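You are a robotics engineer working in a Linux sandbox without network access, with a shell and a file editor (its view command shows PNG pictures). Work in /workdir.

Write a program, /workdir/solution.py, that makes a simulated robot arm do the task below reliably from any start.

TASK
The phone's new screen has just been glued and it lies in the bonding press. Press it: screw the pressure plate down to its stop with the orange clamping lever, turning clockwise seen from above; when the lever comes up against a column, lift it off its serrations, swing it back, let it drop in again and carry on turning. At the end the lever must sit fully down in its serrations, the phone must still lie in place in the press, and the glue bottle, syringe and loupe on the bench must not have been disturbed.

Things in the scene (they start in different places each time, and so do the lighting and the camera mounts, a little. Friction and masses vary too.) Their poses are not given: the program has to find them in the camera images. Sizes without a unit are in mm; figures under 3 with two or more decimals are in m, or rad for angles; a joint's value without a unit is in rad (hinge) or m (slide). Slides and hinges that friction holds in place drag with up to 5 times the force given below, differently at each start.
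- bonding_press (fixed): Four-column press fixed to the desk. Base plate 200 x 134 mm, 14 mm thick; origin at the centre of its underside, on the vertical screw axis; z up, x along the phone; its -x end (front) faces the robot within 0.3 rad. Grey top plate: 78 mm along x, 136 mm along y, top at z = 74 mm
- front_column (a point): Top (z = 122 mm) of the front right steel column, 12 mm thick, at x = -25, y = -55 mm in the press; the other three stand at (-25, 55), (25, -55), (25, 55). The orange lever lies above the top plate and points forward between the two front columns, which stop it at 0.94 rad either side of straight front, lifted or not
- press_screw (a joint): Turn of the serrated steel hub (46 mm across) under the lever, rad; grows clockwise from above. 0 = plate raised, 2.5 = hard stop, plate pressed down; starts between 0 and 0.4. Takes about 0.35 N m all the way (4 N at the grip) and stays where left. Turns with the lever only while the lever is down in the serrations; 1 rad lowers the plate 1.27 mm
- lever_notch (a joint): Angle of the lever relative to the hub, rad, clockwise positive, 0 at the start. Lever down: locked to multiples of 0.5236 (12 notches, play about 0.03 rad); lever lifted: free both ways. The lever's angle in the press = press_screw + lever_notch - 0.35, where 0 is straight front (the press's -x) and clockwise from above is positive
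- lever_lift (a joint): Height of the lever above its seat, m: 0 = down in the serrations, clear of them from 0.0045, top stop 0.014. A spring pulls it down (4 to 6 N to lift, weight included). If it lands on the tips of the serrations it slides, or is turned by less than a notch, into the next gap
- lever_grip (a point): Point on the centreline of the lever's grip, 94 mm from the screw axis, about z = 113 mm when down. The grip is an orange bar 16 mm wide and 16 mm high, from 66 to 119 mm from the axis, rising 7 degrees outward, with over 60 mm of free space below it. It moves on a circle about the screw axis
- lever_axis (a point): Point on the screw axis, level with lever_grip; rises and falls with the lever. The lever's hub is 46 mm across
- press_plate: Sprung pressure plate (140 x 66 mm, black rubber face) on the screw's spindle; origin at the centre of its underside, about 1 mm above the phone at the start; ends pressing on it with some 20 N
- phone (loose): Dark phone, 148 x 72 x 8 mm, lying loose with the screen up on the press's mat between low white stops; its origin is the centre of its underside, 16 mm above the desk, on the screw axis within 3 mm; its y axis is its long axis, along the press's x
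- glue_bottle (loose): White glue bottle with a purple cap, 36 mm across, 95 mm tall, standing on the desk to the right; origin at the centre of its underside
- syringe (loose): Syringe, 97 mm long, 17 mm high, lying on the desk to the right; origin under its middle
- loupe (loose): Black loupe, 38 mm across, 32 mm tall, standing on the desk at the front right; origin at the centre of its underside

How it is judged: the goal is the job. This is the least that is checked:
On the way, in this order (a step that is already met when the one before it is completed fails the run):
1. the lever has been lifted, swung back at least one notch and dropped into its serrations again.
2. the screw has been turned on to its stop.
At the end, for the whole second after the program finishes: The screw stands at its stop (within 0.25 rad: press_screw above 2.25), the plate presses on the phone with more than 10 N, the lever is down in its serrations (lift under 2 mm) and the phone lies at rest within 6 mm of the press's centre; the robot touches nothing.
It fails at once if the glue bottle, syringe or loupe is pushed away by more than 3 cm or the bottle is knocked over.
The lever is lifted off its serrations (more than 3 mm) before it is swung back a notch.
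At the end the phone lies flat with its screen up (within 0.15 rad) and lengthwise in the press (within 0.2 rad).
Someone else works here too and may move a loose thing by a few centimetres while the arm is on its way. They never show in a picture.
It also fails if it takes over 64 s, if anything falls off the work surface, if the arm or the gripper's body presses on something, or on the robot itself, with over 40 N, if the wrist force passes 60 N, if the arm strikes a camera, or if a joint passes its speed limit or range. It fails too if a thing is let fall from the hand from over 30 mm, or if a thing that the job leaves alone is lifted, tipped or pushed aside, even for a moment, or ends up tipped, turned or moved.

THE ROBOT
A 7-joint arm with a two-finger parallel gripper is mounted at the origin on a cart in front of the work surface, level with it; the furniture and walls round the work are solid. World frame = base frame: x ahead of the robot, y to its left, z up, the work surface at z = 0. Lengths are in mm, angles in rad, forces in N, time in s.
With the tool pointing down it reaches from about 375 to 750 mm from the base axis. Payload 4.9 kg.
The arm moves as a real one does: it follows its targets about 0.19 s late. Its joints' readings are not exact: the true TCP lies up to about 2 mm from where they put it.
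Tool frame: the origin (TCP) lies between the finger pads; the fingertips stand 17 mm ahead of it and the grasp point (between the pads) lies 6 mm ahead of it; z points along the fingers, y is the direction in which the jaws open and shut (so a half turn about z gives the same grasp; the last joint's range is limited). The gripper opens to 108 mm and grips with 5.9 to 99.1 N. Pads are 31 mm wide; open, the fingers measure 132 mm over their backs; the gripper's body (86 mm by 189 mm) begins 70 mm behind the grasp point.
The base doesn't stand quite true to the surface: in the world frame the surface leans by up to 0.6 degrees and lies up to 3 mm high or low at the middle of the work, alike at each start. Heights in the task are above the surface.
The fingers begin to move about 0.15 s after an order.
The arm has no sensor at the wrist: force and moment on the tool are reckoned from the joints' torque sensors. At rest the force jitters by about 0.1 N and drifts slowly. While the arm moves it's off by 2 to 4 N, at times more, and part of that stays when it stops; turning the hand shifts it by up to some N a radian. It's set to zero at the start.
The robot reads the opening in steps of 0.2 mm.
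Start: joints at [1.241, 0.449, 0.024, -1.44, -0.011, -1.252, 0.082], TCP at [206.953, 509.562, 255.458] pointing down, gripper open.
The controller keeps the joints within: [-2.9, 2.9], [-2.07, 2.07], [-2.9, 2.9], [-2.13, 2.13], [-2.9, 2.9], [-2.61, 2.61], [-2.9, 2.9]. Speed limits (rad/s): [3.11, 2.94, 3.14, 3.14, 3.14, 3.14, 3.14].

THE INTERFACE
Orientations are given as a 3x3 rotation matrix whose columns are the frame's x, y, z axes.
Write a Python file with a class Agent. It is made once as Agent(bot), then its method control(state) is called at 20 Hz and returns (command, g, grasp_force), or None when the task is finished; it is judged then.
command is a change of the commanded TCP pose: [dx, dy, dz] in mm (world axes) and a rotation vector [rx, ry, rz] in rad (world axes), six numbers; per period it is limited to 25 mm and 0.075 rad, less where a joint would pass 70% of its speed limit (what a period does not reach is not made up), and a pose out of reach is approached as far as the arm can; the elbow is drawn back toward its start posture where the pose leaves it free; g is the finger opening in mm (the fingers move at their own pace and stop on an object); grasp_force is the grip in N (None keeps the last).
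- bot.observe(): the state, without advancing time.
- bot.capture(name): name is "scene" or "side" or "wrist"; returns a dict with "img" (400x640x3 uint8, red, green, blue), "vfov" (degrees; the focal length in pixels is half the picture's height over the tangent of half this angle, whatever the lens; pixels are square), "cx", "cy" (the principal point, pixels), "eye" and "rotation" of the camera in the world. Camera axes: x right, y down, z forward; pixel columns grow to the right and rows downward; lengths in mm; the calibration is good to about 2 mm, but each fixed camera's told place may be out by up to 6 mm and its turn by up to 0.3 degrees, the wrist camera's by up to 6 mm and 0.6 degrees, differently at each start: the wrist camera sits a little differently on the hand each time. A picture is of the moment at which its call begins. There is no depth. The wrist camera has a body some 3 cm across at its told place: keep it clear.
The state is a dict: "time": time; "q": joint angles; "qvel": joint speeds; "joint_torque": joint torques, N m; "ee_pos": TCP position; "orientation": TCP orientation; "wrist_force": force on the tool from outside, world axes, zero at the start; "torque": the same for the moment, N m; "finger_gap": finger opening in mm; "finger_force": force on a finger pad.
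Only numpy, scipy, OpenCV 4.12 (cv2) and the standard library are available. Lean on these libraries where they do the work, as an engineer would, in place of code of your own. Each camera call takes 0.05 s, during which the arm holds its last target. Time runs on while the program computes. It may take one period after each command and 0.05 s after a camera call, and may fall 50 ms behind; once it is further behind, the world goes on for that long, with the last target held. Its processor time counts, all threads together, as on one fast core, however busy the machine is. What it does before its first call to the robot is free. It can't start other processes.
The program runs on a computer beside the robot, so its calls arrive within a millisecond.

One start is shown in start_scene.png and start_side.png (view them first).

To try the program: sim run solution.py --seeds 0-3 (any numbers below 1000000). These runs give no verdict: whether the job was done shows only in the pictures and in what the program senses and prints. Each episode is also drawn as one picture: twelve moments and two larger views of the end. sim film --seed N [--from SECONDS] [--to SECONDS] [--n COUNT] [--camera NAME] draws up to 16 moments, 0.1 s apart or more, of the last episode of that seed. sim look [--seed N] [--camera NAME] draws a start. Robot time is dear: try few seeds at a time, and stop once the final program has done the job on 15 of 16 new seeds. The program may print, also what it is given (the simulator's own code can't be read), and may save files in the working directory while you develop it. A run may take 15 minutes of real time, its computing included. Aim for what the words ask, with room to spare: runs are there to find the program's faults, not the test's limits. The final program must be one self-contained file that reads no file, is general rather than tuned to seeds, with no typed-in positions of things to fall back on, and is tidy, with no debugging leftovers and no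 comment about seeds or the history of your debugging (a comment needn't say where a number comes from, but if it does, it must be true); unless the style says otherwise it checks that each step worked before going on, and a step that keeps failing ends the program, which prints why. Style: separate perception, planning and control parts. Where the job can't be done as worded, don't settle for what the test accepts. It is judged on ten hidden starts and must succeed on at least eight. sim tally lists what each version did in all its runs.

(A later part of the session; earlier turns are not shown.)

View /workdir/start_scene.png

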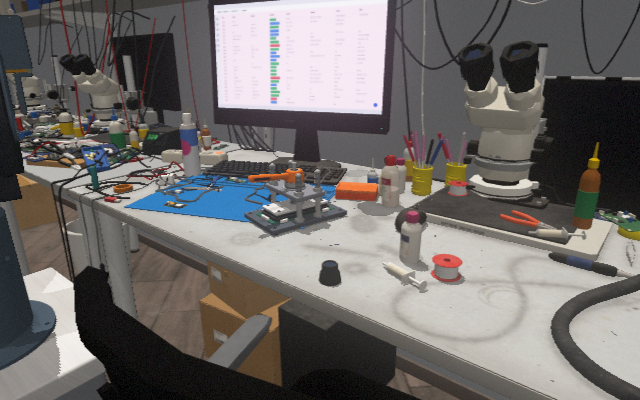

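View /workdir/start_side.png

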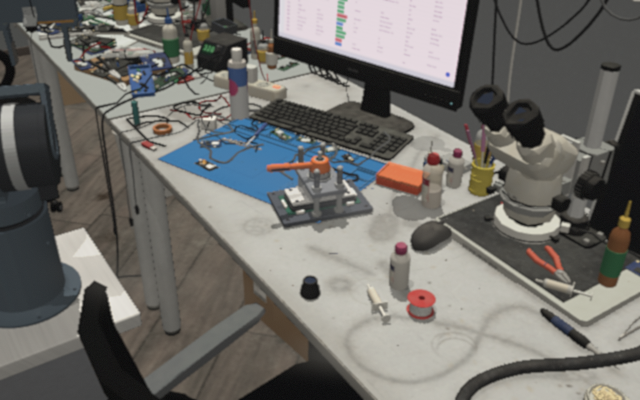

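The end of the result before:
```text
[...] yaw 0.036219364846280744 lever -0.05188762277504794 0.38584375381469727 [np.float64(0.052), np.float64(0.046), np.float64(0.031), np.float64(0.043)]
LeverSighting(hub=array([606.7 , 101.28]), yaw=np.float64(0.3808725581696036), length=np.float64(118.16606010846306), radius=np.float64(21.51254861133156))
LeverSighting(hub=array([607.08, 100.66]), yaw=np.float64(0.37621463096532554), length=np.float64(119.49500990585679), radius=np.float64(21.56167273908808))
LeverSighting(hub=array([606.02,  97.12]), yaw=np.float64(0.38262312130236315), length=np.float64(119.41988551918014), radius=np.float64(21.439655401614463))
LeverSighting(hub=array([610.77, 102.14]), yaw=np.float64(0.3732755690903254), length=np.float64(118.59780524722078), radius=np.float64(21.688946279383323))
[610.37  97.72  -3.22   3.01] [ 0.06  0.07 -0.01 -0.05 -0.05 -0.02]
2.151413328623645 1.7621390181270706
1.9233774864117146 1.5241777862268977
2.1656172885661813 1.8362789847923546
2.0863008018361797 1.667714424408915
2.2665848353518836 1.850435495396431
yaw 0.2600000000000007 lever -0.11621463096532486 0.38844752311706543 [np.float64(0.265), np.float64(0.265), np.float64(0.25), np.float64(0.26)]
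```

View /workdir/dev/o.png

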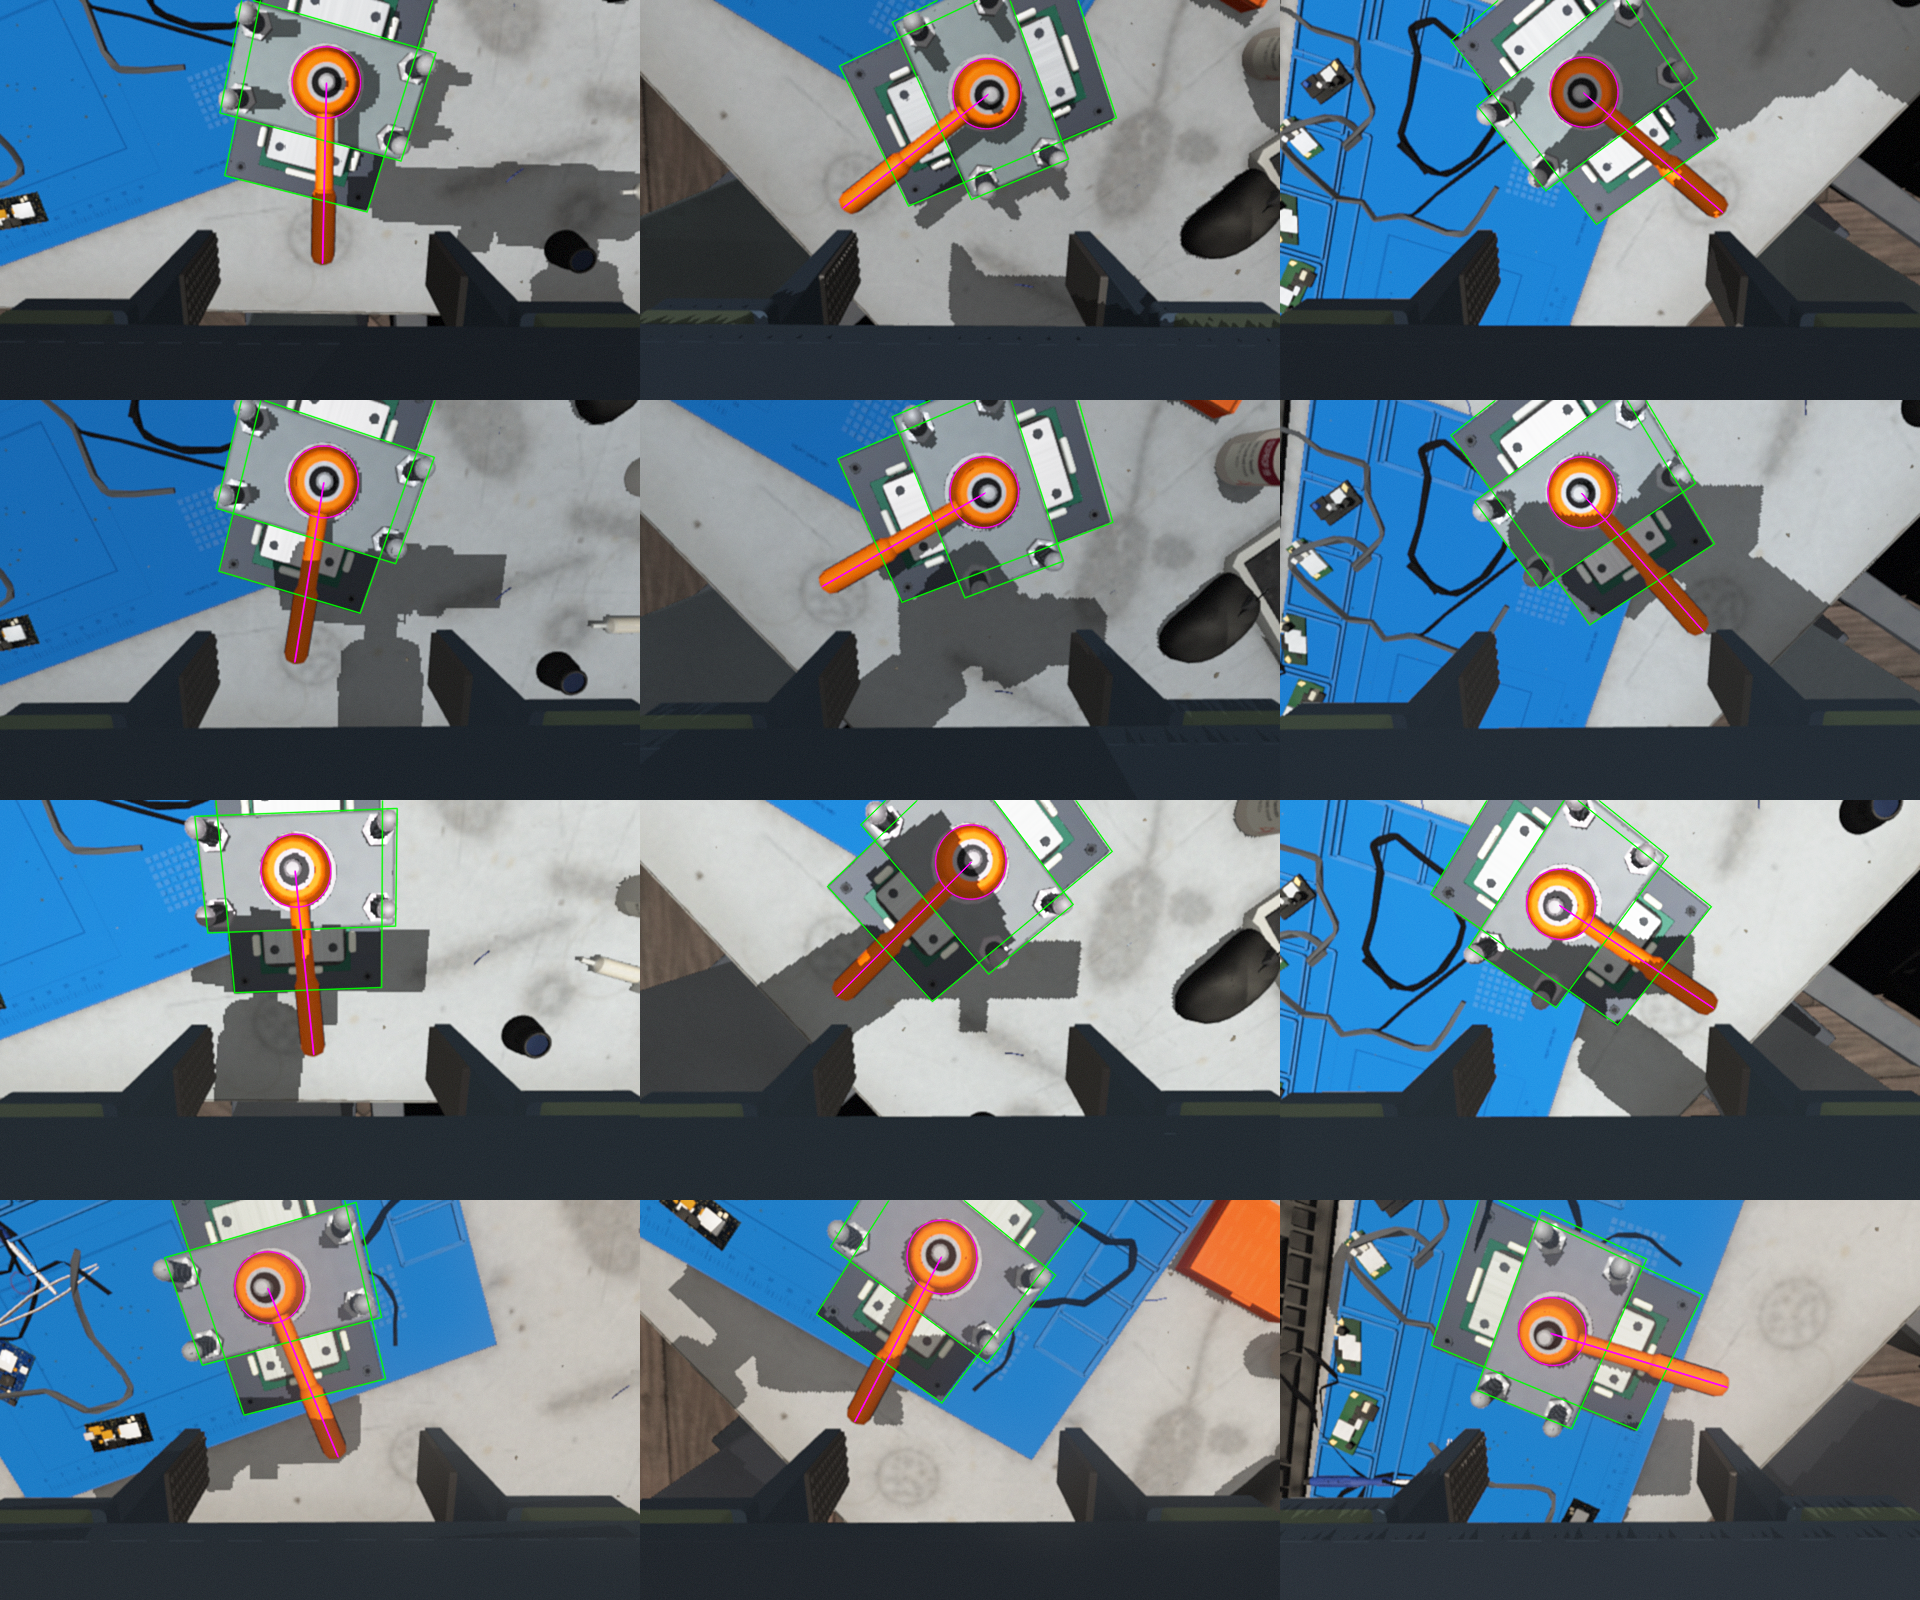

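```bash
cd /workdir; grep -v '^    print(' dev/perc.py > dev/head.py; cat > dev/tail.py <<'E'


@dataclass
class Press:
    axis: np.ndarray
    yaw: float
    def hand_pose(self, angle, lift=0.0, radius=GRIP_RADIUS):
        yaw = self.yaw - angle
        return np.r_[self.axis - radius * heading(yaw), GRIP_Z + 4 + lift, yaw]

def viewing_pose(hub, yaw):
    return np.r_[hub - 75 * heading(yaw), 195, yaw]

import pickle
class Agent:
    def __init__(s,bot):
        s.bot=bot; s.g=s.run(); s.log=[]; s.gap=108; s.tag=''; s.zero=np.zeros(3); s.pics=[]
    def control(s,st):
        s.st=st
        c=next(s.g,None)
        s.log.append((s.tag,st,s.p.copy(),s.zero))
        if c is None: pickle.dump((s.log,s.press.axis,s.press.yaw,s.pics),open('/workdir/dev/l_%d.pkl'%s.press.axis[1],'wb'))
        return c
    def step(s,p):
        d=p-s.p;s.p=p
        yield [d[0],d[1],d[2],0,0,d[3]],s.gap,40
    def wait(s,T):
        for i in range(int(T*20)): yield from s.step(s.p)
    def path(s,f,T):
        n=int(T*20)
        for i in range(1,n+1):
            u=i/n; yield from s.step(f(u*u*(3-2*u)))
    def move(s,t,T):
        a=s.p.copy(); yield from s.path(lambda u:a+(t-a)*u,T); yield from s.wait(.5)
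    def arc(s,a,b,l,T):
        yield from s.path(lambda u:s.press.hand_pose(a+(b-a)*u,l),T)
    def ft(s):
        return (s.st['wrist_force']-s.zero)@s.st['orientation'][:,1]
    def creep(s,a,lim):
        f0=None;n=0
        while a<lim:
            a+=.003;n+=1;yield from s.step(s.press.hand_pose(a))
            if n==8:f0=s.ft()
            if f0 is not None and abs(s.ft()-f0)>12: break
        return a
    def pic(s):
        s.pics.append((s.tag,s.st,s.bot.capture('wrist')));return Picture(s.pics[-1][2])
    def run(s):
        R=s.st['orientation'];s.p=np.r_[s.st['ee_pos'],np.arctan2(R[1,0],R[0,0])]
        m=locate_roughly(Picture(s.bot.capture('scene')),Picture(s.bot.capture('side')))
        hub=m+35*m/np.linalg.norm(m)
        t=viewing_pose(hub,.8);t[2]=255
        yield from s.move(t,2.5)
        hub=sight_lever(s.pic(),m).hub
        P=[];S=[];Y=(.8,0,-.8)
        for y in Y:
            yield from s.move(viewing_pose(hub,y),1.2)
            P.append(s.pic());S.append(sight_lever(P[-1],m))
        s.press=pr=Press(solve_axis(S,Y),find_press_yaw(P,S))
        a=pr.yaw-np.mean([x.yaw for x in S]);print(pr,a)
        s.gap=50
        yield from s.move(pr.hand_pose(a,50),1.2);print(sight_lever(s.pic(),m))
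        s.tag='down';yield from s.move(pr.hand_pose(a),1.)
        s.zero=s.st['wrist_force'].copy();s.pic()
        s.tag='grip';s.gap=0;yield from s.wait(1.2);s.pic()
        s.tag='turn';yield from s.arc(a,.85,0,3.5)
        s.tag='creep';a=yield from s.creep(.85,1.02);yield from s.wait(.5);s.pic()
        s.tag='back';yield from s.arc(a,.925,0,.5);yield from s.wait(.5)
        s.tag='lift';yield from s.move(pr.hand_pose(.925,9),.8);s.pic()
        b=.925-3*NOTCH
        s.tag='swing';yield from s.arc(.925,b,9,3);yield from s.wait(.4)
        s.tag='lower';yield from s.move(pr.hand_pose(b,0),1.5);s.pic()
        s.tag='turn2';yield from s.arc(b,.49,0,3.5)
        s.tag='creep2';a=yield from s.creep(.49,.7);yield from s.wait(.5)
        s.tag='back2';yield from s.arc(a,.58,0,.5);yield from s.wait(.5)
        s.tag='open';s.gap=50;yield from s.wait(1.)
        s.tag='up';yield from s.move(pr.hand_pose(.58,50),1);x=sight_lever(s.pic(),m);print(x,pr.yaw-x.yaw)
E
cat dev/head.py dev/tail.py > dev/p2.py; sim run dev/p2.py --seeds 0-1
cat > dev/v3.py <<'E'
import pickle,sys,numpy as np
np.set_printoptions(precision=1,suppress=True,linewidth=200,floatmode='fixed',sign=' ')
log,axis,yaw,pics=pickle.load(open(sys.argv[1],'rb'))
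for i,(tag,st,p,z) in enumerate(log):
    if not tag or i%(2 if 'creep' in tag or tag in('lower','lift') else 5): continue
    R=st['orientation'];d=axis-st['ee_pos'][:2]
    print('%5.2f %-6s cmd %.3f pos %.3f ori %.3f r %.1f z %.1f/%.1f'%(st['time'],tag,yaw-p[3],yaw-np.arctan2(d[1],d[0]),yaw-np.arctan2(R[1,0],R[0,0]),np.hypot(*d),p[2],st['ee_pos'][2]),(st['wrist_force']-z)@R*[1,1,-1],'%.2f gap %.1f %.0f'%(st['torque'][2],st['finger_gap'],st['finger_force']))
E
ls dev; python3 dev/v3.py dev/l_-43.pkl
```

```text
seed 0: ran (39.89 s, 0.09 s of it while the program computed)
  peaks (forces smoothed over 0.04 s; joint_speed as a share of its limit): {'wrist_N': 24.56, 'joint_speed': 0.32}
  printed:
    Press(axis=array([617.11180698, -43.9125116 ]), yaw=np.float64(-0.29373571910356844)) -0.12772110102083603
    LeverSighting(hub=array([611.52190546, -45.31122416]), yaw=np.float64(-0.16419516264870695), length=np.float64(120.09994169186038), radius=np.float64(21.507767682652222))
    LeverSighting(hub=array([611.91068342, -41.4348896 ]), yaw=np.float64(-0.8729118162057413), length=np.float64(119.69818253716817), radius=np.float64(21.442618487902227)) 0.5791760971021729
seed 1: ran (39.94 s, 0.14 s of it while the program computed)
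  peaks (forces smoothed over 0.04 s; joint_speed as a share of its limit): {'wrist_N': 25.44, 'joint_speed': 0.47}
  printed:
    Press(axis=array([610.62334883,  99.04566894]), yaw=np.float64(0.2600000000000007)) -0.13126150879571474
    LeverSighting(hub=array([605.63366249,  99.97362932]), yaw=np.float64(0.3909393660282539), length=np.float64(119.72089173132944), radius=np.float64(21.359439231340236))
    LeverSighting(hub=array([607.48508829, 102.99001637]), yaw=np.float64(-0.32251922122100163), length=np.float64(120.06491918335514), radius=np.float64(21.357428505388082)) 0.5825192212210023
seed 0 drawn, picture: /workdir/pics/film_10_0.png
seed 1 drawn, picture: /workdir/pics/film_10_1.png
2 run
head.py
l_-43.pkl
l_99.pkl
o.png
p0.py
p1.py
p2.py
perc.py
s_70493.pkl
s_81688.pkl
s_86686.pkl
s_91277.pkl
tail.py
v0.py
v1.py
v2.py
v3.py
w_-37.pkl
w_-43.pkl
w_-67.pkl
w_68.pkl
10.44 down   cmd -0.128 pos -0.126 ori -0.128 r 93.8 z 159.2/167.0 [ 5.4  3.1  1.1] -0.28 gap 49.9 0
10.69 down   cmd -0.128 pos -0.128 ori -0.128 r 93.7 z 142.0/157.9 [ 5.1  3.3  1.1] -0.28 gap 49.9 0
10.94 down   cmd -0.128 pos -0.130 ori -0.128 r 93.9 z 124.8/140.3 [ 4.7  4.2  0.3] -0.26 gap 49.9 0
11.19 down   cmd -0.128 pos -0.128 ori -0.128 r 94.1 z 117.0/124.2 [ 4.4  4.1  0.4] -0.25 gap 49.9 0
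11.44 down   cmd -0.128 pos -0.128 ori -0.128 r 94.0 z 117.0/117.9 [ 4.4  4.2  0.7] -0.25 gap 49.9 0
11.69 down   cmd -0.128 pos -0.127 ori -0.128 r 93.8 z 117.0/117.6 [ 4.5  4.0  1.0] -0.26 gap 49.9 0
11.99 grip   cmd -0.128 pos -0.127 ori -0.128 r 94.0 z 117.0/117.4 [ 0.6 -0.2 -0.3] -0.30 gap 47.1 0
12.24 grip   cmd -0.128 pos -0.127 ori -0.128 r 93.9 z 117.0/117.4 [ 0.4 -0.9 -0.3] -0.39 gap 16.2 5
12.49 grip   cmd -0.128 pos -0.132 ori -0.126 r 93.9 z 117.0/117.3 [-0.7  1.8  0.3] -0.49 gap 15.8 40
12.74 grip   cmd -0.128 pos -0.132 ori -0.126 r 93.9 z 117.0/117.4 [-0.6  1.9  0.3] -0.51 gap 15.8 40
12.99 turn   cmd -0.127 pos -0.131 ori -0.127 r 94.0 z 117.0/117.3 [-0.3  3.3  0.6] -0.62 gap 15.8 40
13.29 turn   cmd -0.107 pos -0.128 ori -0.124 r 94.0 z 117.0/117.3 [ 0.5  5.2  0.2] -0.69 gap 15.8 40
13.54 turn   cmd -0.063 pos -0.106 ori -0.103 r 94.0 z 117.0/117.2 [-0.0  5.1  0.7] -0.72 gap 15.8 40
13.79 turn   cmd 0.002 pos -0.062 ori -0.057 r 94.0 z 117.0/117.2 [ 0.6  7.5  0.9] -0.60 gap 15.8 40
14.04 turn   cmd 0.083 pos -0.002 ori 0.007 r 94.0 z 117.0/117.1 [  1.0  10.0   0.2] 0.02 gap 15.8 40
14.29 turn   cmd 0.177 pos 0.080 ori 0.089 r 94.0 z 117.0/117.1 [ 1.8 10.5 -0.2] -0.02 gap 15.8 40
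14.54 turn   cmd 0.278 pos 0.173 ori 0.183 r 93.9 z 117.0/117.1 [ 1.4 11.7 -0.6] 0.01 gap 15.8 40
14.79 turn   cmd 0.382 pos 0.274 ori 0.284 r 93.9 z 117.0/117.1 [  3.8  11.4   0.5] -0.06 gap 15.8 40
15.04 turn   cmd 0.486 pos 0.378 ori 0.388 r 93.9 z 117.0/117.0 [  3.6  12.2   1.2] -0.05 gap 15.8 40
15.29 turn   cmd 0.584 pos 0.480 ori 0.490 r 93.8 z 117.0/117.0 [  5.6  11.1   1.0] -0.06 gap 15.8 40
15.54 turn   cmd 0.673 pos 0.578 ori 0.588 r 93.8 z 117.0/117.0 [  6.0  12.1   0.7] -0.06 gap 15.8 40
15.79 turn   cmd 0.748 pos 0.665 ori 0.675 r 93.8 z 117.0/116.9 [  5.1  11.5   0.5] 0.04 gap 15.8 40
16.04 turn   cmd 0.806 pos 0.738 ori 0.749 r 93.8 z 117.0/116.9 [  6.5  10.9   1.2] -0.01 gap 15.8 40
16.29 turn   cmd 0.841 pos 0.794 ori 0.805 r 93.7 z 117.0/116.9 [  7.5  11.4   0.4] 0.06 gap 15.8 40
16.54 creep  cmd 0.853 pos 0.827 ori 0.837 r 93.8 z 117.0/116.8 [ 8.8  9.9  0.1] 0.05 gap 15.8 40
16.64 creep  cmd 0.859 pos 0.833 ori 0.843 r 93.8 z 117.0/116.8 [  7.2  11.0   1.6] 0.09 gap 15.8 40
16.74 creep  cmd 0.865 pos 0.838 ori 0.848 r 93.8 z 117.0/116.7 [  7.1  11.3   3.1] 0.07 gap 15.8 40
16.84 creep  cmd 0.871 pos 0.844 ori 0.854 r 93.8 z 117.0/116.6 [  7.7  10.9   4.0] 0.05 gap 15.8 40
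16.94 creep  cmd 0.877 pos 0.850 ori 0.860 r 93.8 z 117.0/116.5 [  8.8  11.2   3.6] -0.06 gap 15.8 40
17.04 creep  cmd 0.883 pos 0.855 ori 0.866 r 93.8 z 117.0/116.5 [  8.0  11.3   5.2] -0.00 gap 15.8 40
17.14 creep  cmd 0.889 pos 0.861 ori 0.872 r 93.8 z 117.0/116.5 [  7.7  11.2   4.7] 0.01 gap 15.8 40
17.24 creep  cmd 0.895 pos 0.867 ori 0.878 r 93.8 z 117.0/116.6 [  8.4  11.9   3.5] 0.00 gap 15.8 40
17.34 creep  cmd 0.901 pos 0.873 ori 0.884 r 93.9 z 117.0/116.6 [  9.0  11.6   2.6] 0.01 gap 15.8 40
17.44 creep  cmd 0.907 pos 0.878 ori 0.890 r 93.8 z 117.0/116.6 [  9.9  12.2   2.0] -0.02 gap 15.8 40
17.54 creep  cmd 0.913 pos 0.885 ori 0.896 r 93.8 z 117.0/116.7 [  9.9  12.2   0.1] 0.00 gap 15.8 40
17.64 creep  cmd 0.919 pos 0.891 ori 0.902 r 93.8 z 117.0/116.7 [ 9.9 11.8 -2.0] 0.00 gap 15.8 40
17.74 creep  cmd 0.925 pos 0.896 ori 0.908 r 93.8 z 117.0/116.8 [ 8.3 11.9 -1.2] 0.10 gap 15.8 40
17.84 creep  cmd 0.931 pos 0.902 ori 0.914 r 93.8 z 117.0/116.8 [ 8.1 11.0 -0.7] 0.14 gap 15.8 40
17.94 creep  cmd 0.937 pos 0.908 ori 0.920 r 93.8 z 117.0/116.8 [ 9.5 10.2 -0.5] 0.10 gap 15.8 40
18.04 creep  cmd 0.943 pos 0.915 ori 0.926 r 93.8 z 117.0/116.8 [ 9.8  9.3  0.4] 0.11 gap 15.8 40
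18.14 creep  cmd 0.949 pos 0.921 ori 0.932 r 93.8 z 117.0/116.8 [ 9.5  9.9 -0.2] 0.13 gap 15.8 40
18.24 creep  cmd 0.955 pos 0.927 ori 0.938 r 93.8 z 117.0/116.8 [ 9.8 11.7 -1.1] 0.05 gap 15.8 40
18.34 creep  cmd 0.961 pos 0.933 ori 0.944 r 93.8 z 117.0/116.8 [11.2 10.9 -1.3] -0.01 gap 15.8 40
18.44 creep  cmd 0.967 pos 0.939 ori 0.950 r 93.8 z 117.0/116.8 [ 10.6  10.8   0.2] 0.02 gap 15.8 40
18.54 creep  cmd 0.973 pos 0.943 ori 0.955 r 93.8 z 117.0/116.8 [ 10.0  11.0   1.1] 0.22 gap 15.8 40
18.64 creep  cmd 0.979 pos 0.945 ori 0.960 r 93.8 z 117.0/116.8 [  9.6  13.6   1.1] 0.66 gap 15.8 40
18.74 creep  cmd 0.985 pos 0.946 ori 0.965 r 93.9 z 117.0/116.7 [  9.4  16.2   1.5] 0.91 gap 15.8 40
18.84 creep  cmd 0.991 pos 0.947 ori 0.971 r 93.8 z 117.0/116.7 [  9.7  17.6   2.2] 0.93 gap 16.0 40
18.94 creep  cmd 0.997 pos 0.947 ori 0.977 r 93.7 z 117.0/116.7 [ 10.5  18.2   3.6] 0.99 gap 16.0 41
19.04 creep  cmd 1.003 pos 0.947 ori 0.983 r 93.8 z 117.0/116.6 [ 10.6  20.0   4.7] 1.04 gap 16.2 41
19.14 creep  cmd 1.009 pos 0.948 ori 0.989 r 93.8 z 117.0/116.6 [  9.9  21.7   5.4] 1.05 gap 16.2 41
19.24 creep  cmd 1.009 pos 0.949 ori 0.995 r 93.7 z 117.0/116.6 [  8.6  23.7   7.0] 1.13 gap 16.4 41
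19.34 creep  cmd 1.009 pos 0.949 ori 0.999 r 93.7 z 117.0/116.4 [  9.3  25.0   4.5] 1.09 gap 16.6 41
19.44 creep  cmd 1.009 pos 0.949 ori 1.002 r 93.7 z 117.0/116.3 [  9.1  25.5   6.7] 1.05 gap 16.6 41
19.54 creep  cmd 1.009 pos 0.949 ori 1.002 r 93.7 z 117.0/116.0 [  8.7  26.0   5.6] 1.11 gap 16.6 41
19.64 creep  cmd 1.009 pos 0.949 ori 1.003 r 93.7 z 117.0/116.0 [  7.6  26.6  10.4] 1.05 gap 16.6 41
19.84 back   cmd 0.991 pos 0.948 ori 1.003 r 93.7 z 117.0/116.0 [  8.0  24.9   8.9] 1.07 gap 16.6 41
20.09 back   cmd 0.934 pos 0.946 ori 0.977 r 93.8 z 117.0/116.1 [  8.3  15.1   4.0] 0.45 gap 16.2 40
20.34 back   cmd 0.925 pos 0.921 ori 0.935 r 93.8 z 117.0/116.3 [10.4  8.3 -0.3] -0.58 gap 15.8 40
20.59 back   cmd 0.925 pos 0.912 ori 0.926 r 93.8 z 117.0/116.3 [ 9.9  6.6  0.2] -0.67 gap 15.8 40
20.79 lift   cmd 0.925 pos 0.911 ori 0.924 r 93.8 z 117.4/116.3 [ 9.6  6.8  0.6] -0.67 gap 15.8 40
20.89 lift   cmd 0.925 pos 0.911 ori 0.924 r 93.8 z 118.4/116.3 [ 9.7  7.1  0.1] -0.67 gap 15.8 40
20.99 lift   cmd 0.925 pos 0.912 ori 0.924 r 93.7 z 119.8/116.5 [10.2  7.6 -2.3] -0.69 gap 15.8 40
21.09 lift   cmd 0.925 pos 0.912 ori 0.924 r 93.7 z 121.5/116.9 [12.0  5.9 -8.3] -0.51 gap 15.8 40
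21.19 lift   cmd 0.925 pos 0.911 ori 0.924 r 93.6 z 123.2/117.5 [ 13.4   3.8 -12.3] -0.26 gap 15.8 40
21.29 lift   cmd 0.925 pos 0.911 ori 0.923 r 93.5 z 124.6/118.7 [ 13.1   3.7 -15.4] -0.17 gap 15.8 40
21.39 lift   cmd 0.925 pos 0.914 ori 0.924 r 93.5 z 125.6/120.9 [11.9  5.6 -6.0] -0.63 gap 15.8 40
21.49 lift   cmd 0.925 pos 0.914 ori 0.924 r 93.5 z 126.0/122.6 [10.4  5.6 -8.0] -0.57 gap 15.8 40
21.59 lift   cmd 0.925 pos 0.914 ori 0.924 r 93.5 z 126.0/123.7 [11.6  5.0 -8.7] -0.61 gap 15.8 40
21.69 lift   cmd 0.925 pos 0.914 ori 0.924 r 93.5 z 126.0/124.2 [11.2  5.3 -8.6] -0.58 gap 15.8 40
21.79 lift   cmd 0.925 pos 0.914 ori 0.924 r 93.5 z 126.0/124.4 [10.9  4.8 -8.5] -0.57 gap 15.8 40
21.89 lift   cmd 0.925 pos 0.914 ori 0.924 r 93.5 z 126.0/124.4 [11.2  5.2 -8.5] -0.61 gap 15.8 40
21.99 lift   cmd 0.925 pos 0.914 ori 0.924 r 93.5 z 126.0/124.5 [10.9  5.6 -8.2] -0.61 gap 15.8 40
22.14 swing  cmd 0.920 pos 0.915 ori 0.925 r 93.5 z 126.0/124.6 [10.8  6.0 -8.2] -0.65 gap 15.8 40
22.39 swing  cmd 0.866 pos 0.903 ori 0.913 r 93.5 z 126.0/124.7 [10.8  5.3 -7.3] -0.65 gap 15.8 40
22.64 swing  cmd 0.762 pos 0.844 ori 0.854 r 93.5 z 126.0/124.7 [11.4  5.6 -6.8] -0.71 gap 15.8 40
22.89 swing  cmd 0.618 pos 0.737 ori 0.747 r 93.5 z 126.0/124.8 [10.5  4.4 -5.8] -0.73 gap 15.8 40
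23.14 swing  cmd 0.446 pos 0.592 ori 0.601 r 93.5 z 126.0/124.9 [10.2  4.8 -7.2] -0.82 gap 15.8 40
23.39 swing  cmd 0.257 pos 0.420 ori 0.429 r 93.6 z 126.0/125.1 [ 8.0  6.2 -6.3] -0.85 gap 15.8 40
23.64 swing  cmd 0.061 pos 0.232 ori 0.240 r 93.6 z 126.0/125.2 [ 6.7  6.8 -5.1] -0.90 gap 15.8 40
23.89 swing  cmd -0.130 pos 0.038 ori 0.045 r 93.6 z 126.0/125.3 [ 5.3  5.7 -7.1] -0.92 gap 15.8 40
24.14 swing  cmd -0.307 pos -0.150 ori -0.144 r 93.6 z 126.0/125.4 [ 4.1  4.5 -5.8] -0.89 gap 15.8 40
24.39 swing  cmd -0.457 pos -0.322 ori -0.317 r 93.6 z 126.0/125.3 [ 0.3  4.1 -6.2] -0.81 gap 15.8 40
24.64 swing  cmd -0.569 pos -0.468 ori -0.464 r 93.6 z 126.0/125.9 [ 0.4  3.4 -5.2] -0.75 gap 15.8 40
24.89 swing  cmd -0.634 pos -0.575 ori -0.572 r 93.5 z 126.0/125.9 [ 0.7  2.3 -6.8] -0.74 gap 15.8 40
25.14 swing  cmd -0.646 pos -0.636 ori -0.632 r 93.5 z 126.0/125.8 [ 1.5  1.7 -6.3] -0.73 gap 15.8 40
25.39 swing  cmd -0.646 pos -0.649 ori -0.645 r 93.5 z 126.0/125.9 [ 1.6  1.8 -6.1] -0.72 gap 15.8 40
25.54 lower  cmd -0.646 pos -0.649 ori -0.646 r 93.5 z 125.9/125.9 [ 1.3  1.7 -5.7] -0.71 gap 15.8 40
25.64 lower  cmd -0.646 pos -0.650 ori -0.646 r 93.5 z 125.6/125.9 [ 1.4  1.7 -5.8] -0.74 gap 15.8 40
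25.74 lower  cmd -0.646 pos -0.650 ori -0.646 r 93.5 z 125.1/125.8 [ 2.0  2.0 -5.3] -0.74 gap 15.8 40
25.84 lower  cmd -0.646 pos -0.650 ori -0.646 r 93.5 z 124.4/125.6 [ 2.0  2.2 -5.2] -0.76 gap 15.8 40
25.94 lower  cmd -0.646 pos -0.650 ori -0.646 r 93.5 z 123.7/125.1 [ 2.2  2.9 -4.8] -0.77 gap 15.8 40
26.04 lower  cmd -0.646 pos -0.650 ori -0.646 r 93.5 z 122.8/124.6 [ 2.5  2.6 -3.4] -0.78 gap 15.8 40
26.14 lower  cmd -0.646 pos -0.650 ori -0.646 r 93.5 z 121.9/123.9 [ 2.2  3.9 -4.7] -0.79 gap 15.8 40
26.24 lower  cmd -0.646 pos -0.650 ori -0.646 r 93.5 z 121.1/123.0 [ 1.3  3.6 -4.6] -0.75 gap 15.8 40
26.34 lower  cmd -0.646 pos -0.650 ori -0.646 r 93.6 z 120.2/122.2 [ 1.4  3.7 -5.1] -0.75 gap 15.8 40
26.44 lower  cmd -0.646 pos -0.650 ori -0.646 r 93.6 z 119.3/121.3 [ 0.9  4.2 -3.9] -0.74 gap 15.8 40
26.54 lower  cmd -0.646 pos -0.650 ori -0.646 r 93.6 z 118.6/120.5 [ 0.2  3.6 -1.6] -0.70 gap 15.8 40
26.64 lower  cmd -0.646 pos -0.651 ori -0.646 r 93.7 z 117.9/119.9 [-1.4  3.4  1.5] -0.60 gap 15.8 40
26.74 lower  cmd -0.646 pos -0.653 ori -0.646 r 93.6 z 117.4/119.4 [-2.3  3.0  4.6] -0.52 gap 15.8 40
26.84 lower  cmd -0.646 pos -0.653 ori -0.647 r 93.7 z 117.1/119.0 [-3.0  3.4  6.7] -0.43 gap 15.8 40
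26.94 lower  cmd -0.646 pos -0.654 ori -0.647 r 93.6 z 117.0/118.6 [-3.1  2.6  7.0] -0.37 gap 15.8 40
27.04 lower  cmd -0.646 pos -0.654 ori -0.647 r 93.7 z 117.0/118.1 [-1.6  3.1  4.1] -0.38 gap 15.8 40
27.14 lower  cmd -0.646 pos -0.653 ori -0.647 r 93.6 z 117.0/117.7 [-1.2  3.5  3.5] -0.47 gap 15.8 40
27.24 lower  cmd -0.646 pos -0.653 ori -0.647 r 93.6 z 117.0/117.6 [-1.3  2.8  3.9] -0.45 gap 15.8 40
27.34 lower  cmd -0.646 pos -0.653 ori -0.647 r 93.7 z 117.0/117.6 [-1.4  3.0  3.8] -0.46 gap 15.8 40
27.44 lower  cmd -0.646 pos -0.653 ori -0.647 r 93.7 z 117.0/117.6 [-1.7  2.8  4.1] -0.47 gap 15.8 40
27.69 turn2  cmd -0.635 pos -0.654 ori -0.646 r 93.7 z 117.0/117.6 [-2.3  2.7  4.3] -0.41 gap 15.8 40
27.94 turn2  cmd -0.594 pos -0.640 ori -0.632 r 93.6 z 117.0/117.7 [-2.2  4.0  3.4] -0.15 gap 15.8 40
28.19 turn2  cmd -0.528 pos -0.600 ori -0.590 r 93.6 z 117.0/117.8 [-2.7  6.7  0.3] 0.19 gap 15.8 40
28.44 turn2  cmd -0.440 pos -0.532 ori -0.522 r 93.6 z 117.0/117.8 [-2.5  6.6  0.0] 0.15 gap 15.8 40
28.69 turn2  cmd -0.337 pos -0.443 ori -0.433 r 93.6 z 117.0/117.8 [-2.0  7.2  0.8] 0.07 gap 15.8 40
28.94 turn2  cmd -0.223 pos -0.340 ori -0.329 r 93.7 z 117.0/117.7 [ 0.0  9.4  3.7] -0.01 gap 15.8 40
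29.19 turn2  cmd -0.102 pos -0.226 ori -0.214 r 93.7 z 117.0/117.6 [-1.1  9.6  3.7] -0.03 gap 15.8 40
29.44 turn2  cmd 0.019 pos -0.106 ori -0.094 r 93.6 z 117.0/117.6 [-0.8 10.6  4.0] -0.14 gap 15.8 40
29.69 turn2  cmd 0.136 pos 0.015 ori 0.026 r 93.6 z 117.0/117.6 [  1.3  11.1   3.7] -0.17 gap 15.8 40
29.94 turn2  cmd 0.245 pos 0.131 ori 0.143 r 93.6 z 117.0/117.5 [  1.3  12.2   4.3] -0.20 gap 15.8 40
30.19 turn2  cmd 0.339 pos 0.237 ori 0.249 r 93.6 z 117.0/117.4 [  1.9  12.2   4.1] -0.15 gap 15.8 40
30.44 turn2  cmd 0.415 pos 0.329 ori 0.342 r 93.5 z 117.0/117.4 [  3.0  12.5   5.0] -0.16 gap 15.8 40
30.69 turn2  cmd 0.466 pos 0.403 ori 0.414 r 93.6 z 117.0/117.3 [  3.6  12.2   4.8] -0.13 gap 15.8 40
30.94 turn2  cmd 0.489 pos 0.452 ori 0.465 r 93.6 z 117.0/117.4 [  3.0  12.8   4.8] -0.05 gap 15.8 40
31.09 creep2 cmd 0.496 pos 0.468 ori 0.480 r 93.5 z 117.0/117.4 [  5.0  13.4   3.6] -0.16 gap 15.8 40
31.19 creep2 cmd 0.502 pos 0.474 ori 0.486 r 93.6 z 117.0/117.2 [  5.4  12.5   4.1] -0.16 gap 15.8 40
31.29 creep2 cmd 0.508 pos 0.480 ori 0.492 r 93.7 z 117.0/117.0 [  5.2  12.6   5.0] -0.19 gap 15.8 40
31.39 creep2 cmd 0.514 pos 0.485 ori 0.498 r 93.7 z 117.0/116.9 [  4.8  12.2   5.8] -0.14 gap 15.8 40
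31.49 creep2 cmd 0.520 pos 0.491 ori 0.504 r 93.7 z 117.0/116.8 [  5.1  13.0   5.7] -0.12 gap 15.8 40
31.59 creep2 cmd 0.526 pos 0.498 ori 0.510 r 93.8 z 117.0/116.8 [  4.5  13.2   6.8] -0.14 gap 15.8 40
31.69 creep2 cmd 0.532 pos 0.503 ori 0.515 r 93.8 z 117.0/116.7 [  5.5  11.9   5.2] -0.11 gap 15.8 40
31.79 creep2 cmd 0.538 pos 0.509 ori 0.521 r 93.8 z 117.0/116.7 [  4.9  12.8   7.0] -0.08 gap 15.8 40
31.89 creep2 cmd 0.544 pos 0.515 ori 0.527 r 93.7 z 117.0/116.7 [  5.8  12.5   6.7] -0.13 gap 15.8 40
31.99 creep2 cmd 0.550 pos 0.521 ori 0.533 r 93.8 z 117.0/116.7 [  5.4  12.2   6.3] -0.06 gap 15.8 40
32.09 creep2 cmd 0.556 pos 0.527 ori 0.539 r 93.8 z 117.0/116.7 [  5.2  12.6   6.1] -0.09 gap 15.8 40
32.19 creep2 cmd 0.562 pos 0.533 ori 0.545 r 93.7 z 117.0/116.7 [  5.3  13.0   5.8] -0.06 gap 15.8 40
32.29 creep2 cmd 0.568 pos 0.539 ori 0.551 r 93.8 z 117.0/116.8 [  5.2  12.8   5.6] -0.07 gap 15.8 40
32.39 creep2 cmd 0.574 pos 0.545 ori 0.558 r 93.8 z 117.0/116.8 [  5.1  12.1   4.7] -0.04 gap 15.8 40
32.49 creep2 cmd 0.580 pos 0.551 ori 0.563 r 93.7 z 117.0/116.8 [  5.3  13.0   2.6] 0.01 gap 15.8 40
32.59 creep2 cmd 0.586 pos 0.557 ori 0.570 r 93.7 z 117.0/116.9 [  7.5  12.9   1.7] -0.18 gap 15.8 40
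32.69 creep2 cmd 0.592 pos 0.563 ori 0.576 r 93.7 z 117.0/117.0 [  7.0  12.8   2.0] -0.10 gap 15.8 40
32.79 creep2 cmd 0.598 pos 0.569 ori 0.582 r 93.7 z 117.0/117.0 [  7.1  13.4   1.0] -0.07 gap 15.8 40
32.89 creep2 cmd 0.604 pos 0.575 ori 0.587 r 93.7 z 117.0/117.1 [  6.3  13.3   1.0] -0.01 gap 15.8 40
32.99 creep2 cmd 0.610 pos 0.581 ori 0.593 r 93.7 z 117.0/117.0 [  6.8  12.9   1.4] -0.01 gap 15.8 40
33.09 creep2 cmd 0.616 pos 0.586 ori 0.599 r 93.7 z 117.0/117.1 [  7.1  12.0   1.0] -0.00 gap 15.8 40
33.19 creep2 cmd 0.622 pos 0.593 ori 0.605 r 93.8 z 117.0/117.0 [  7.6  11.9   1.0] -0.00 gap 15.8 40
33.29 creep2 cmd 0.628 pos 0.598 ori 0.611 r 93.7 z 117.0/117.0 [  7.3  11.9   0.4] 0.02 gap 15.8 40
33.39 creep2 cmd 0.634 pos 0.604 ori 0.617 r 93.7 z 117.0/117.0 [  7.0  11.8   1.2] 0.05 gap 15.8 40
33.49 creep2 cmd 0.640 pos 0.610 ori 0.623 r 93.7 z 117.0/117.0 [  7.1  12.5   0.0] 0.05 gap 15.8 40
33.59 creep2 cmd 0.646 pos 0.616 ori 0.629 r 93.7 z 117.0/117.0 [ 8.3 12.1 -1.6] 0.01 gap 15.8 40
33.69 creep2 cmd 0.652 pos 0.622 ori 0.636 r 93.7 z 117.0/117.0 [ 7.7 11.7 -0.2] -0.09 gap 15.8 40
33.79 creep2 cmd 0.658 pos 0.628 ori 0.642 r 93.7 z 117.0/117.0 [  7.6  11.8   0.3] -0.07 gap 15.8 40
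33.89 creep2 cmd 0.664 pos 0.634 ori 0.648 r 93.7 z 117.0/117.0 [  8.1  13.1   1.4] -0.10 gap 15.8 40
33.99 creep2 cmd 0.670 pos 0.641 ori 0.653 r 93.7 z 117.0/117.0 [ 8.5 12.7 -0.5] -0.10 gap 15.8 40
34.09 creep2 cmd 0.676 pos 0.647 ori 0.659 r 93.7 z 117.0/117.0 [  7.8  11.7   0.3] -0.04 gap 15.8 40
34.19 creep2 cmd 0.682 pos 0.653 ori 0.665 r 93.7 z 117.0/117.0 [  7.8  12.2   0.3] -0.01 gap 15.8 40
34.29 creep2 cmd 0.688 pos 0.658 ori 0.671 r 93.7 z 117.0/117.0 [  8.0  11.9   0.5] -0.02 gap 15.8 40
34.39 creep2 cmd 0.694 pos 0.664 ori 0.677 r 93.8 z 117.0/117.0 [ 8.9 11.7 -0.3] -0.05 gap 15.8 40
34.49 creep2 cmd 0.700 pos 0.670 ori 0.683 r 93.7 z 117.0/117.0 [  8.3  12.2   1.1] 0.01 gap 15.8 40
34.59 creep2 cmd 0.700 pos 0.676 ori 0.689 r 93.7 z 117.0/116.9 [  8.3  11.6   0.5] -0.04 gap 15.8 40
34.69 creep2 cmd 0.700 pos 0.681 ori 0.694 r 93.7 z 117.0/117.0 [  7.3  11.8   2.1] -0.03 gap 15.8 40
34.79 creep2 cmd 0.700 pos 0.683 ori 0.696 r 93.8 z 117.0/116.9 [  6.9  11.8   3.1] -0.08 gap 15.8 40
34.89 creep2 cmd 0.700 pos 0.684 ori 0.697 r 93.8 z 117.0/116.7 [  7.0  12.2   4.7] -0.14 gap 15.8 40
34.99 creep2 cmd 0.700 pos 0.686 ori 0.697 r 93.7 z 117.0/116.7 [  6.0  12.8   5.7] -0.20 gap 15.8 40
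35.19 back2  cmd 0.658 pos 0.684 ori 0.695 r 93.8 z 117.0/116.7 [  5.4  12.1   5.3] -0.24 gap 15.8 40
35.44 back2  cmd 0.583 pos 0.637 ori 0.646 r 93.8 z 117.0/116.7 [ 4.8  8.6  3.8] -0.86 gap 15.8 40
35.69 back2  cmd 0.580 pos 0.581 ori 0.590 r 93.8 z 117.0/116.9 [ 5.4  6.5  2.8] -0.86 gap 15.8 40
35.94 back2  cmd 0.580 pos 0.573 ori 0.581 r 93.9 z 117.0/116.8 [ 4.8  8.6  4.3] -0.94 gap 15.8 40
36.19 open   cmd 0.580 pos 0.572 ori 0.580 r 93.9 z 117.0/116.8 [ 5.2  7.9  5.0] -0.96 gap 15.8 40
36.44 open   cmd 0.580 pos 0.588 ori 0.578 r 95.0 z 117.0/116.7 [ 1.4  3.9 -1.7] -0.41 gap 43.2 0
36.69 open   cmd 0.580 pos 0.583 ori 0.580 r 94.3 z 117.0/117.2 [ 0.9  3.3 -1.5] -0.39 gap 49.9 0
36.94 open   cmd 0.580 pos 0.581 ori 0.580 r 94.0 z 117.0/117.3 [ 1.3  2.8 -1.2] -0.39 gap 49.9 0
37.19 up     cmd 0.580 pos 0.582 ori 0.580 r 94.0 z 122.2/117.5 [ 2.2  3.0 -1.4] -0.45 gap 49.9 0
37.44 up     cmd 0.580 pos 0.577 ori 0.580 r 94.2 z 138.3/124.2 [ 2.6  3.1 -3.2] -0.46 gap 49.9 0
37.69 up     cmd 0.580 pos 0.582 ori 0.580 r 94.0 z 156.2/140.8 [ 1.6  4.4 -3.1] -0.43 gap 49.9 0
37.94 up     cmd 0.580 pos 0.582 ori 0.580 r 93.9 z 166.6/157.8 [ 1.3  2.9 -4.0] -0.39 gap 49.9 0
38.19 up     cmd 0.580 pos 0.582 ori 0.580 r 93.9 z 167.0/166.4 [ 3.8  3.8 -2.7] -0.52 gap 49.9 0
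38.44 up     cmd 0.580 pos 0.579 ori 0.580 r 94.0 z 167.0/167.0 [ 4.1  2.6 -2.9] -0.53 gap 49.9 0
```

View /workdir/pics/film_10_0.png

```bash
cd /workdir; cat > dev/plot.py <<'E'
import pickle,sys,numpy as np,cv2
def panel(t,ys,lo,hi,names,step,tags):
    W,H=1800,230;im=np.full((H,W,3),255,np.uint8)
    X=lambda t_:((t_-t[0])/(t[-1]-t[0])*(W-50)+45);Y=lambda y:(H-(np.clip(y,lo,hi)-lo)/(hi-lo)*H)
    for v in np.arange(np.ceil(lo/step)*step,hi,step):
        cv2.line(im,(45,int(Y(v))),(W,int(Y(v))),(215,215,215));cv2.putText(im,'%.3g'%round(v,3),(0,int(Y(v))+4),0,.4,(0,0,0))
    for i in range(len(t)):
        if i==0 or tags[i]!=tags[i-1]: cv2.line(im,(int(X(t[i])),0),(int(X(t[i])),H),(180,180,180));cv2.putText(im,tags[i][:7],(int(X(t[i])),H-5-12*(i%3)),0,.4,(0,0,0))
    for k,(y,n) in enumerate(zip(ys,names)):
        c=[(0,0,220),(0,150,0),(220,0,0)][k];cv2.polylines(im,[np.int32(np.c_[X(t),Y(y)])],False,c,1,cv2.LINE_AA);cv2.putText(im,n,(60+k*130,15),0,.5,c)
    im[-1]=0;return im
out=[]
for f in sys.argv[1:]:
    log,axis,yaw,pics=pickle.load(open(f,'rb'));log=[l for l in log if l[0]]
    tags=[l[0] for l in log];S=[l[1] for l in log];t=np.array([s['time'] for s in S])
    i0=tags.index('grip') if 'grip' in tags else 0
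    P=np.array([s['ee_pos'] for s in S]);d=axis-P[:,:2];ang=yaw-np.arctan2(d[:,1],d[:,0])
    F=np.array([(s['wrist_force']-S[i0]['wrist_force'])@s['orientation']*[1,1,-1] for s in S]);M=np.array([s['torque'][2]-S[i0]['torque'][2] for s in S])
    out+=[panel(t,[M+.094*F[:,1],ang,(P[:,2]-P[i0,2])/5],-1.5,4.5,['T '+f[4:-4],'angle','z/5'],.5,tags),panel(t,F.T,-25,35,['Fr','Ft','Fz'],10,tags)]
cv2.imwrite('dev/o.png',np.vstack(out))
E
python3 dev/plot.py dev/l_-43.pkl dev/l_99.pkl
```

View /workdir/dev/o.png

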